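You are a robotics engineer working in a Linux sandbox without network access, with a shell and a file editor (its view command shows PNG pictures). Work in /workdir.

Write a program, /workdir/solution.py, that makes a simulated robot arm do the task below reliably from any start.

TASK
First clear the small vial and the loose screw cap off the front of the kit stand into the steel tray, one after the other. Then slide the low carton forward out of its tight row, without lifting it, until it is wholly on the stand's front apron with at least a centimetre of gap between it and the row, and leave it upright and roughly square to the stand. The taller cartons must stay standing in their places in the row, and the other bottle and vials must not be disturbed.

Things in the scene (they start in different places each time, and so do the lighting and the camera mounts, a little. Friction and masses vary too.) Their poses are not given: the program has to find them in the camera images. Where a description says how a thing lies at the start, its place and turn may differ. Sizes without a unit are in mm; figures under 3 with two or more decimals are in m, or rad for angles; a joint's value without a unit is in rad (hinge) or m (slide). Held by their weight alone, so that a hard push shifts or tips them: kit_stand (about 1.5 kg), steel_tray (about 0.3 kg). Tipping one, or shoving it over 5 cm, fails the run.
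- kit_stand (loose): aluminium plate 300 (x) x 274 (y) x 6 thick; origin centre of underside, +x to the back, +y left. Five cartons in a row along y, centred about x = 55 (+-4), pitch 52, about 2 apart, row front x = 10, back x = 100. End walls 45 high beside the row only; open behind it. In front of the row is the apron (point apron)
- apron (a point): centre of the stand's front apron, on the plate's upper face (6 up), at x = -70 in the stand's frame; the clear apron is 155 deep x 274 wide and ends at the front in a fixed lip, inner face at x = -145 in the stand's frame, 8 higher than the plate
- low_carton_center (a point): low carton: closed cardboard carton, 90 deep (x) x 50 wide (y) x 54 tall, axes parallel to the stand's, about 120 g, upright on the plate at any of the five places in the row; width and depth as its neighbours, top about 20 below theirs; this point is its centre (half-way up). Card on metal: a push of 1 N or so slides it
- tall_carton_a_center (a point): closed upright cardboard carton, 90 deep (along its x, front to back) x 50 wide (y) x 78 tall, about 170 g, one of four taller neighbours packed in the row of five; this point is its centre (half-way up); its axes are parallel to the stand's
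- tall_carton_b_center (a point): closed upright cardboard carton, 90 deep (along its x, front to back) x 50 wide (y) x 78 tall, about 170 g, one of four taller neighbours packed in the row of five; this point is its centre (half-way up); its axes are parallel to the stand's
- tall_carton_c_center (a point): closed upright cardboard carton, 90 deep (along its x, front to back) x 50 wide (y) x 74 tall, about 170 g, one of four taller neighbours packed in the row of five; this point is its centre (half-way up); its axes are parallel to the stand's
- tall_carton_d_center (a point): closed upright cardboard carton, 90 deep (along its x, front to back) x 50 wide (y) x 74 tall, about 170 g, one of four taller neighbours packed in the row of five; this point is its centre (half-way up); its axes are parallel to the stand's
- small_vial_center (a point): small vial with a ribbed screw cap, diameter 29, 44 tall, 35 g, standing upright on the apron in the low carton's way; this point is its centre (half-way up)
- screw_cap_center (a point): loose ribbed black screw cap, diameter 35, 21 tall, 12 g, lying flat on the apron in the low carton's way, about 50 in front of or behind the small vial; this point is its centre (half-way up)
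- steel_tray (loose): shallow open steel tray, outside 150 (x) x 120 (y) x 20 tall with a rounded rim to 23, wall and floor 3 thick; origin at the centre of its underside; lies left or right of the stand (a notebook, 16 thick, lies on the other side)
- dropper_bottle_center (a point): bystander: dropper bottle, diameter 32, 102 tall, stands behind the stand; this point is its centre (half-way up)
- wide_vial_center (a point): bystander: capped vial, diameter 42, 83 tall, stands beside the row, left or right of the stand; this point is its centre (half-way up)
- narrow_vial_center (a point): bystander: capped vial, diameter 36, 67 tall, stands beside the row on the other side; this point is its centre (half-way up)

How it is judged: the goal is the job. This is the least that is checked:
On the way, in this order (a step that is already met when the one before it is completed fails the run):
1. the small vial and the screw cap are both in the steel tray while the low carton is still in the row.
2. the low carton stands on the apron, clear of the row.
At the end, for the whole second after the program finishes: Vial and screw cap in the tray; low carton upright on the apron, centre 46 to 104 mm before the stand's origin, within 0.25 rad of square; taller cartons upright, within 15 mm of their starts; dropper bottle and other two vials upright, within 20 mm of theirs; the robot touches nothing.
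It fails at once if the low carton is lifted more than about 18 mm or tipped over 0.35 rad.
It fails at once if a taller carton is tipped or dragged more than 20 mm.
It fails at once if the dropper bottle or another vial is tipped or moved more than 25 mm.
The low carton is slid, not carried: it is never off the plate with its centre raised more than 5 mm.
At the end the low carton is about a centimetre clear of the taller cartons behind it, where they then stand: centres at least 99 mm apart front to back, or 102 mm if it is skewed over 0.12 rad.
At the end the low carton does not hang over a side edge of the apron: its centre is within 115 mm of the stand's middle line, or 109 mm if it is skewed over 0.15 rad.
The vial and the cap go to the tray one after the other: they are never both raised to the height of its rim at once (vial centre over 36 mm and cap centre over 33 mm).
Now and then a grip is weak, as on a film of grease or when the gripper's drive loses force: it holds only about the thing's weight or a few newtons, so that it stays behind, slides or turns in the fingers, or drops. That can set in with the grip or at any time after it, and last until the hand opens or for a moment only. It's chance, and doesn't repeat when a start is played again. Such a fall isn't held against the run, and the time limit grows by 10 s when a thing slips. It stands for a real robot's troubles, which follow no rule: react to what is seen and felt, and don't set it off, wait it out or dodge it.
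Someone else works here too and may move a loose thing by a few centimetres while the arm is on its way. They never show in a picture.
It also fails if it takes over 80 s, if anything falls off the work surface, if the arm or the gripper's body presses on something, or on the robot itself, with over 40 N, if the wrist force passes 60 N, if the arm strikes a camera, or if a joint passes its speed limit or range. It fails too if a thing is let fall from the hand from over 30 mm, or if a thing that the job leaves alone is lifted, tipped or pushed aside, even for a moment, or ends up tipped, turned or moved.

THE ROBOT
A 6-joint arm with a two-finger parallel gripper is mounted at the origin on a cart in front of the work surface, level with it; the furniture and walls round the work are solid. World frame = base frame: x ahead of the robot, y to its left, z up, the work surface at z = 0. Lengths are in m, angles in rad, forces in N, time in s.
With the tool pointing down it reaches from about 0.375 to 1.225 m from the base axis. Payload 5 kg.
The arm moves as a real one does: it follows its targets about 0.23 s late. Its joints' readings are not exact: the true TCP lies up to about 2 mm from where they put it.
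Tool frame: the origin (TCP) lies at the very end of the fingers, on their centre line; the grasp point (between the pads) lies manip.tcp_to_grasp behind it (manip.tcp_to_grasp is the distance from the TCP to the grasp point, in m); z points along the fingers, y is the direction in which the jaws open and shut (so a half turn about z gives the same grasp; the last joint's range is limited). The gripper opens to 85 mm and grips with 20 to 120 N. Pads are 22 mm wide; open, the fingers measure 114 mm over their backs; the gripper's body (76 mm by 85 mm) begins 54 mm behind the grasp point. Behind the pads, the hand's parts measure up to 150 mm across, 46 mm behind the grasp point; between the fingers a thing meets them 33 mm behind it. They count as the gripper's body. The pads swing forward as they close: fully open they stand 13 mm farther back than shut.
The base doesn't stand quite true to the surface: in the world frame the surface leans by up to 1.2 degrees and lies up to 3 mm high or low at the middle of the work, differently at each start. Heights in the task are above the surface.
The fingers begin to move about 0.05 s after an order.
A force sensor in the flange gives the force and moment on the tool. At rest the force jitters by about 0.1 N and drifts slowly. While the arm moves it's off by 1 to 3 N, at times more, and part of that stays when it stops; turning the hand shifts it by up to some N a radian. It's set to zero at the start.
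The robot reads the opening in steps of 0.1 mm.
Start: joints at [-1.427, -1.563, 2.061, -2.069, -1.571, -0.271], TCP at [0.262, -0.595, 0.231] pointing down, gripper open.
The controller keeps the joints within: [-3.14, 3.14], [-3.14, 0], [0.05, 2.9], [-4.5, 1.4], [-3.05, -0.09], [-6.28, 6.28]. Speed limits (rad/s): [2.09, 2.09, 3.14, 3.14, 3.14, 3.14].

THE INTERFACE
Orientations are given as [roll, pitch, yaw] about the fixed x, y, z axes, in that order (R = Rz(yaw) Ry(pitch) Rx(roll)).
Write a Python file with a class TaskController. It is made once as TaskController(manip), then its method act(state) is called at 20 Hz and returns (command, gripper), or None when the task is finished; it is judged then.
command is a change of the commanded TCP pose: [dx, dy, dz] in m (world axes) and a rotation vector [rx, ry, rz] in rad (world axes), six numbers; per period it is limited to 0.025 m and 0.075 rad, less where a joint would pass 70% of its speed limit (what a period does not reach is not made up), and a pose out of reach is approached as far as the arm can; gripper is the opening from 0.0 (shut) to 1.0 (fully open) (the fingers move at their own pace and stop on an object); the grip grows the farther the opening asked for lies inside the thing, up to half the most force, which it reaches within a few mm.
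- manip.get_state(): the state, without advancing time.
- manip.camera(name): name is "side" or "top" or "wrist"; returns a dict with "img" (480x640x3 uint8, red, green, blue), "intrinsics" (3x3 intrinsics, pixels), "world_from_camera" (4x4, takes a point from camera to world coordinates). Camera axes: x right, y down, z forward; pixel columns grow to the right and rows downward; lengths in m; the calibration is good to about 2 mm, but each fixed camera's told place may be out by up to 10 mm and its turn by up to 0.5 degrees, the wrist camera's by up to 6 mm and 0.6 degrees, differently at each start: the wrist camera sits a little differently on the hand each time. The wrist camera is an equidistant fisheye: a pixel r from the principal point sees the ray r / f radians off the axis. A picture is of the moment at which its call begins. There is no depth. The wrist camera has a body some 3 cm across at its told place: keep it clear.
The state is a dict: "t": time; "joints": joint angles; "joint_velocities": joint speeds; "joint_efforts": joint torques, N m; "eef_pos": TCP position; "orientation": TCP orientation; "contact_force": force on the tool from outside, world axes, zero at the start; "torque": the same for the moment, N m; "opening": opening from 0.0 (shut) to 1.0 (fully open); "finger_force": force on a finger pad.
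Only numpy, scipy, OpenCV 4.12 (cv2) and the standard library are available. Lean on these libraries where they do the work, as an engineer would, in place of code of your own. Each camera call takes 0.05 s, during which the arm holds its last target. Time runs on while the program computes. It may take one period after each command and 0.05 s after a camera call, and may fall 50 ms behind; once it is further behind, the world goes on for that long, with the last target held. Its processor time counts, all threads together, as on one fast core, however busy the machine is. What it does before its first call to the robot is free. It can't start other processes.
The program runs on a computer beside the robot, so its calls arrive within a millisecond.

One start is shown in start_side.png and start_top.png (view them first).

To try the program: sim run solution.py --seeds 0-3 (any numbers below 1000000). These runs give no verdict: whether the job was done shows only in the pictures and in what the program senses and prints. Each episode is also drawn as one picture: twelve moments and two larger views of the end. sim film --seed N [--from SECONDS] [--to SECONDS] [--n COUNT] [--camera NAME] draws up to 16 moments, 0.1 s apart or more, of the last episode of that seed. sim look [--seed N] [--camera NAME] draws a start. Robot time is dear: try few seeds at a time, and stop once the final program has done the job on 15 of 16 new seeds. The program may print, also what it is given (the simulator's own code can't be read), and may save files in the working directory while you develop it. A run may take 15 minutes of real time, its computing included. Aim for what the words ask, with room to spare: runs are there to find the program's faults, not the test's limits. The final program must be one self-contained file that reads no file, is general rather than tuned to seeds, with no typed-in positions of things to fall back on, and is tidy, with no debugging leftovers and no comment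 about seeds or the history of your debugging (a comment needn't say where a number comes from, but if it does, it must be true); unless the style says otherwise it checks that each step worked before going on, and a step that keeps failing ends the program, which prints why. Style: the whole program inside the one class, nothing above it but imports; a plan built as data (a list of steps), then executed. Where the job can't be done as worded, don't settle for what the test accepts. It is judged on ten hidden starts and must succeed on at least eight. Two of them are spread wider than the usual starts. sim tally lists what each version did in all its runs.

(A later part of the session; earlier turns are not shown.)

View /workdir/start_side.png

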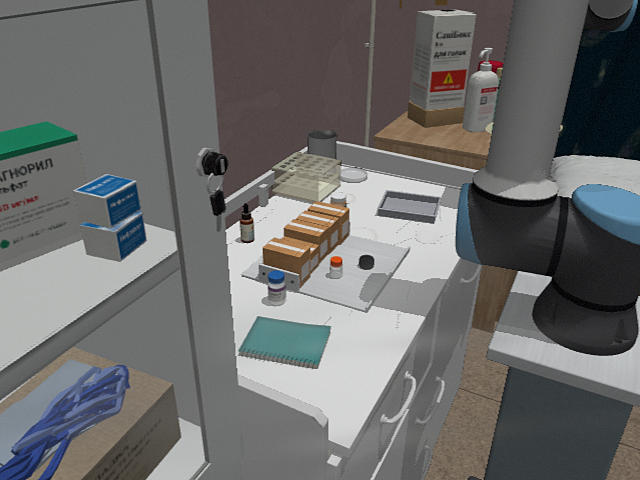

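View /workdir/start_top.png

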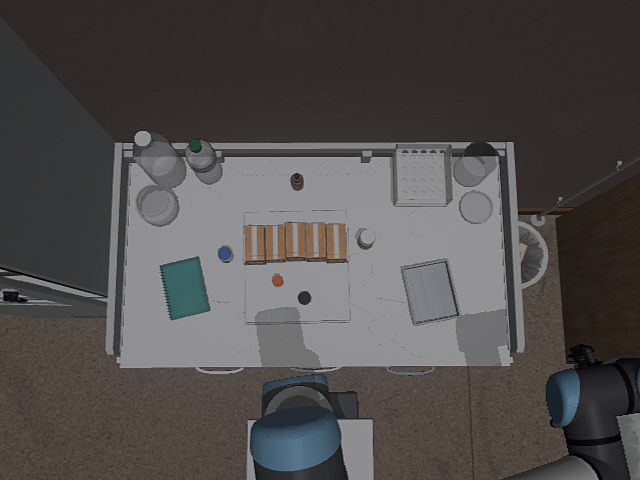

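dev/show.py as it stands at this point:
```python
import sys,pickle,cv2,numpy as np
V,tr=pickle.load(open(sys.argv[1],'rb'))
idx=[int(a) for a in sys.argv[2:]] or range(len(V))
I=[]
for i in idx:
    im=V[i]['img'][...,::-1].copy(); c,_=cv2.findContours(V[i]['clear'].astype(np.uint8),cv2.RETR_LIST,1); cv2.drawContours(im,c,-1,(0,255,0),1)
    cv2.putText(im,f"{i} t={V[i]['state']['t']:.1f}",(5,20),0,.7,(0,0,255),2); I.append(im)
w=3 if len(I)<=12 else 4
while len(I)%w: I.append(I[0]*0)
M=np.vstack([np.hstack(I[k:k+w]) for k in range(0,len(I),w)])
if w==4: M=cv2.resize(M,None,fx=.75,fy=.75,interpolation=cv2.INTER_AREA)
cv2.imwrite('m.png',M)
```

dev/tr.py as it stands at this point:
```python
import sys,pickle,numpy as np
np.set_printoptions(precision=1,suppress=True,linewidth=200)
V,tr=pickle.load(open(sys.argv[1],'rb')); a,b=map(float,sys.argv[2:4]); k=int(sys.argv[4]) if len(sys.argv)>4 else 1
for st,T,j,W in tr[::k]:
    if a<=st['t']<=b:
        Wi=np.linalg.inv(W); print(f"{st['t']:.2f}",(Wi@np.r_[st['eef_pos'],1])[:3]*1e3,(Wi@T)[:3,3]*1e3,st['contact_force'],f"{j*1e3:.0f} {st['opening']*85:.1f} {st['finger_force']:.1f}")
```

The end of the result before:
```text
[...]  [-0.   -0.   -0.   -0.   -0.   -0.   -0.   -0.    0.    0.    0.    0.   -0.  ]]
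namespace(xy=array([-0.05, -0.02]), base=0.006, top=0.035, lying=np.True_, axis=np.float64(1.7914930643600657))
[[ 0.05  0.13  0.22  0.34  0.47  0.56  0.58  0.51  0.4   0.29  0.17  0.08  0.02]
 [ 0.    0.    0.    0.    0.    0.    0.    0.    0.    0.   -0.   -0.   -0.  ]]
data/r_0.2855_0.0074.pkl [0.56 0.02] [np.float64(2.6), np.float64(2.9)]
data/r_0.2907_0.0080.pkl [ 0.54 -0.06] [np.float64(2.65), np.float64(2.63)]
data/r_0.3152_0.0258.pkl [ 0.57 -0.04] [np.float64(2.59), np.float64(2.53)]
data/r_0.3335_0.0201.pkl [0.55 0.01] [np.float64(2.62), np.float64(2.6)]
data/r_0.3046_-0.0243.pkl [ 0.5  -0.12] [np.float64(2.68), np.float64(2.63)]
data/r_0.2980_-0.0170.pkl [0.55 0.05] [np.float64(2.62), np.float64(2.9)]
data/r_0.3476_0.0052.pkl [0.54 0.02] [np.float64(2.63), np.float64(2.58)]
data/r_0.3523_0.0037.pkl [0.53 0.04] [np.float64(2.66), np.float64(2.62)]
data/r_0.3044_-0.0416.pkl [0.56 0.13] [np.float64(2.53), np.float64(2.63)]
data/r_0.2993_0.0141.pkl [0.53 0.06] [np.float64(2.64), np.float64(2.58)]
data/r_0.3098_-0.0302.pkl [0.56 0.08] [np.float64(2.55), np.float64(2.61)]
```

```bash
cd /workdir; cat > dev/inj.py <<'E'

_B=TaskController
class TaskController(_B):
    done=set()
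    def carry(s,x,y,yaw):
        g=s.grasp; name='cap' if 'vial' in s.seen else 'vial'
        if name not in s.done:
            s.done.add(name); p=s.where(); q=np.array(DROP[name][0]); tilt=DROP[name][1]
            yield from s.move(s.down(*q,.065,p[3],tilt),speed=.18)
            j=s.jaws; yield from s.set_jaws(.05); yield from s.move(s.down(*q,.10,p[3],tilt),speed=.18); s.jaws=j
            for _ in range(8): yield np.zeros(6)
            s.grasp=None; yield from s.move(s.down(*q,.09,p[3]),speed=.18); s.grasp=g
        yield from super().carry(x,y,yaw)
    def set_down(s,*a):
        if 'vial' in s.seen: s.grasp.above_base-=.010
        yield from super().set_down(*a)
E
(cat solution.py dev/rec.py dev/inj.py; echo "DROP=dict(vial=((-.04,-.05),(.7,0)),cap=((-.09,.19),(0,0)))") > dev/run.py; sim run dev/run.py --seeds 3 > o.txt;  (cat solution.py dev/rec.py dev/inj.py; echo "DROP=dict(vial=((-.11,-.19),(.5,.45)),cap=((-.1,0),(.4,0)))") > dev/run.py; sim run dev/run.py --seeds 12 >> o.txt; grep -v "view 4\|^    \[[0-9].*mount" o.txt
```

```text
seed 3: ran (67.58 s, 1.43 s of it while the program computed)
  peaks (forces smoothed over 0.04 s; joint_speed as a share of its limit): {'wrist_N': 18.17, 'joint_speed': 0.48}; upsets: ['steel_tray was moved 25 mm at 21.3 s']
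  printed:
       tray [ -94.   328.  -139.6] 0.62
    [  6.8 s] the low carton is number 3 from the right
    [  6.8 s] done: survey the scene
       grasp 0.0 0.029 0.028 0.055 room 0.0351
       9.2 view 5 vial (array([-65.6, -18.4]), np.False_)
       grasp 0.0 0.029 0.028 0.055 room 0.0359
       10.1 view 6 vial (array([-65.8, -18.6]), np.False_)
       slot [32. -0.] 0.0 width 0.0267
    [ 14.5 s] could not put the vial in the tray: it slipped out of the fingers
       16.1 view 7 vial (array([-39.8, -33.4]), np.False_)
       grasp 0.0 0.029 0.028 0.055 room 0.018
       16.8 view 8 vial (array([-39.9, -33.5]), np.False_)
       grasp 0.0 0.029 0.028 0.055 room 0.018
       17.7 view 9 vial (array([-40.1, -33.7]), np.False_)
       slot [32. -0.] 0.0 width 0.0267
       tray [-106.   350.  -174.5] 0.47
    [ 23.2 s] the tray is 25 mm from where it was expected
       slot [32.  0.] -0.0 width 0.0267
       tray [-106.   352.  -174.5] 0.57
       slot [32.  0.] -0.0 width 0.0267
       29.2 view 12 vial (array([-74.1, 345.7]), np.False_)
    [ 29.2 s] done: put the vial in the tray
       grasp 0.0 0.035 0.012 0.061 room 0.036
       30.8 view 13 cap (array([-99.3,  68.3]), False)
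       grasp 0.0 0.035 0.012 0.061 room 0.0347
       31.9 view 14 cap (array([-100. ,   68.2]), False)
       slot [-32.  -0.] -0.0 width 0.032
    [ 36.3 s] could not put the cap in the tray: it slipped out of the fingers
       37.4 view 15 cap (array([-84.6, 233.6]), False)
       grasp 0.87 0.035 0.006 0.061 room 0.0203
       38.9 view 16 cap (array([-84.8, 230.5]), False)
       grasp 0.7 0.035 0.006 0.061 room 0.0184
       40.0 view 17 cap (array([-86.5, 229.6]), False)
    [ 43.1 s] could not put the cap in the tray: the jaws stopped at 11 mm
       44.5 view 18 cap (array([-32.9, 250.5]), False)
       grasp -0.7 0.035 0.006 0.061 room 0.0189
       46.4 view 19 cap (array([-34.2, 253.2]), False)
       grasp -0.7 0.035 0.006 0.061 room 0.0171
       47.5 view 20 cap (array([-34.9, 253.8]), False)
       slot [-32.  -0.] -0.0 width 0.0342
       tray [-106.   352.  -174.5] 0.57
       51.6 view 21 vial (array([-74.3, 345.9]), np.False_)
       slot [-32.  -0.] -0.0 width 0.0342
       55.9 view 22 cap (array([-136.3,  357.9]), False)
    [ 55.9 s] done: put the cap in the tray
    [ 66.2 s] the low carton is at x -72 mm, y 0 mm, skew -0.00 rad, 36 mm clear of its neighbours, which moved 0 mm
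    [ 66.2 s] done: slide the low carton out
    data/r_0.2980_-0.0170.pkl q3max 2.619066707686543 [array([  22. , -177.5]), array([ 29.5, 185. ])]
seed 3 drawn, picture: /workdir/pics/film_23_3.png
1 run
seed 12: ran (71.36 s, 1.61 s of it while the program computed)
  peaks (forces smoothed over 0.04 s; joint_speed as a share of its limit): {'wrist_N': 37.3, 'joint_speed': 0.5}
  printed:
       tray [ -76.  -344.   -69.8] 0.6
    [  6.8 s] the low carton is number 3 from the right
    [  6.8 s] done: survey the scene
       grasp 0.0 0.029 0.028 0.055 room 0.0219
       9.2 view 5 vial (array([-48.4,  -3.4]), np.False_)
       grasp 0.0 0.029 0.028 0.055 room 0.0223
       10.1 view 6 vial (array([-48.7,  -3.4]), np.False_)
    [ 12.9 s] could not put the vial in the tray: it slipped out of the fingers
       14.3 view 7 vial (array([-48.3,  -3.7]), np.False_)
       grasp 0.0 0.029 0.028 0.055 room 0.0223
       14.6 view 8 vial (array([-48.5,  -3.7]), np.False_)
       grasp 0.0 0.029 0.028 0.055 room 0.0224
       15.5 view 9 vial (array([-48.6,  -3.7]), np.False_)
       slot [32.  0.] -0.0 width 0.0267
    [ 20.4 s] could not put the vial in the tray: it slipped out of the fingers
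       22.0 view 10 vial None
       24.1 view 11 vial (array([-142.3, -230.5]), 0.83)
       grasp 0.83 0.029 0.006 0.055 room 0.0136
       26.9 view 12 vial (array([-143.2, -232.2]), 0.86)
       grasp 0.86 0.029 0.006 0.055 room 0.0128
       28.0 view 13 vial (array([-145.1, -233. ]), 0.85)
       slot [32.  0.] -0.0 width 0.0269
       tray [ -76.  -346.  -104.7] 0.63
       slot [32.  0.] 0.0 width 0.0269
       39.5 view 15 vial (array([ -42.6, -349.1]), 6.17)
    [ 39.5 s] done: put the vial in the tray
       grasp 0.0 0.035 0.012 0.061 room 0.0405
       41.6 view 16 cap (array([-75.8,  81.5]), False)
       grasp 0.0 0.035 0.012 0.061 room 0.0418
       42.7 view 17 cap (array([-76.6,  81.3]), False)
       slot [-32.  -0.] 0.0 width 0.0319
    [ 46.9 s] could not put the cap in the tray: it slipped out of the fingers
       48.2 view 18 cap (array([-99.9,  -4.5]), False)
       grasp 0.0 0.035 0.012 0.061 room 0.0341
       48.8 view 19 cap (array([-100. ,   -4.5]), False)
       grasp 0.0 0.035 0.012 0.061 room 0.034
       49.8 view 20 cap (array([-100.9,   -4.7]), False)
       slot [-32.  -0.] 0.0 width 0.032
       tray [ -76.  -346.  -104.7] 0.63
       55.0 view 21 vial (array([ -40.2, -349.7]), 6.15)
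       slot [-32.  -0.] 0.0 width 0.032
       59.3 view 22 cap (array([-107.2, -343.1]), False)
    [ 59.3 s] done: put the cap in the tray
    [ 70.0 s] the low carton is at x -72 mm, y 0 mm, skew -0.01 rad, 33 mm clear of its neighbours, which moved 0 mm
    [ 70.0 s] done: slide the low carton out
    data/r_0.2855_0.0074.pkl q3max 2.6384656537702154 [array([  16. , -177.5]), array([ 38.5, 185. ])]
seed 12 drawn, picture: /workdir/pics/film_24_12.png
1 run
```

```bash
cd /workdir; python3 dev/show.py data/r_0.2980_-0.0170.pkl 15 16 17 18 20 22; cp m.png m1.png; python3 dev/show.py data/r_0.2855_0.0074.pkl 11 13 14 15 21 22;  python3 -c "
import cv2,numpy as np
cv2.imwrite('m.png',np.vstack([cv2.imread('m1.png'),cv2.imread('m.png')]))
import pickle
for f in ('data/r_0.2980_-0.0170.pkl','data/r_0.2855_0.0074.pkl'):
    V,tr=pickle.load(open(f,'rb'))
    print([(round(s['t'],2),round(s['contact_force'][2])) for s,*_ in tr if abs(s['contact_force'][2])>11])
"; python3 dev/tr.py data/r_0.2980_-0.0170.pkl 41 43.2 2
```

View /workdir/m.png

```text
[(33.63, 12), (33.68, 12), (33.73, 12), (33.78, 12), (33.83, 12), (49.13, 11), (49.18, 15), (49.23, 15), (49.28, 15), (49.33, 15), (49.38, 15), (49.43, 15), (49.48, 15), (49.53, 12), (53.73, 11), (53.78, 19), (53.83, 16)]
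[(31.81, 11), (31.86, 11), (44.57, 11), (44.62, 11), (51.57, 12), (51.62, 12), (51.67, 12), (51.72, 12), (51.77, 12), (57.11, 28), (57.16, 40), (57.21, 34)]
41.03 [-86.4 229.6  16. ] [-86.5 229.6   6. ] [-2.3 -0.9 -0.1] 61 61.0 0.0
41.13 [-86.5 229.6  11.7] [-86.5 229.6   6. ] [-2.6 -1.1 -0.1] 61 61.0 0.0
41.23 [-86.5 229.6   8.7] [-86.5 229.6   6. ] [-2.1 -0.9 -0.7] 61 61.0 0.0
41.33 [-86.5 229.6   7.2] [-86.5 229.6   6. ] [-2.  -0.7 -0.8] 61 61.0 0.0
41.43 [-86.5 229.6   6.5] [-86.5 229.6   6. ] [-1.9 -0.9 -1.5] 39 61.0 0.0
41.53 [-86.5 229.6   6.2] [-86.5 229.6   6. ] [-2.4 -0.4 -1.2] 35 47.9 0.0
41.63 [-86.4 229.6   6.1] [-86.5 229.6   6. ] [-3.7 -0.4  6. ] 31 35.5 11.6
41.73 [-86.4 229.6   6.1] [-86.5 229.6   6. ] [-2.6 -0.8 -1.1] 25 31.1 0.0
41.83 [-86.5 229.6   6. ] [-86.5 229.6   6. ] [-2.8 -1.  -0.7] 25 25.2 0.0
41.93 [-86.5 229.6   6. ] [-86.5 229.6   6. ] [-2.8 -0.7 -0.5] 25 25.0 0.0
42.03 [-86.5 229.6   6. ] [-86.5 229.6   6. ] [-2.5 -0.3 -0.7] 25 25.0 0.0
42.13 [-86.5 229.6   6. ] [-86.5 229.6   6. ] [-2.3 -0.8 -0.4] 21 25.0 0.0
42.23 [-86.5 229.6   6. ] [-86.5 229.6   6. ] [-2.5 -0.7 -0.7] 17 21.1 0.0
42.33 [-86.5 229.6   6. ] [-86.5 229.6   6. ] [-2.4 -0.8 -0.9] 11 17.0 0.0
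42.43 [-86.5 229.6   6. ] [-86.5 229.6   6. ] [-2.7 -0.8 -0.6] 11 11.2 0.0
42.53 [-86.5 229.6   6. ] [-86.5 229.6   6. ] [-2.4 -0.9 -0.4] 61 11.0 0.0
42.63 [-86.5 229.6   6. ] [-86.5 229.6   6. ] [-2.6 -0.8 -0.4] 61 16.9 0.0
42.73 [-86.5 229.6   6. ] [-86.5 229.6   6. ] [-2.6 -0.7 -0.7] 61 31.6 0.0
42.83 [-86.5 229.6   6. ] [-86.5 229.6   6. ] [-2.7 -0.8 -0.6] 61 46.5 0.0
42.93 [-86.5 229.6   6. ] [-86.5 229.6   6. ] [-2.7 -0.8 -0.4] 61 60.3 0.0
43.03 [-86.5 229.6   6. ] [-86.5 229.6   6. ] [-2.7 -0.8 -0.6] 61 61.0 0.0
43.13 [-86.5 229.6   6. ] [-86.5 229.6  11. ] [-2.5 -0.9 -0.7] 61 61.0 0.0
```

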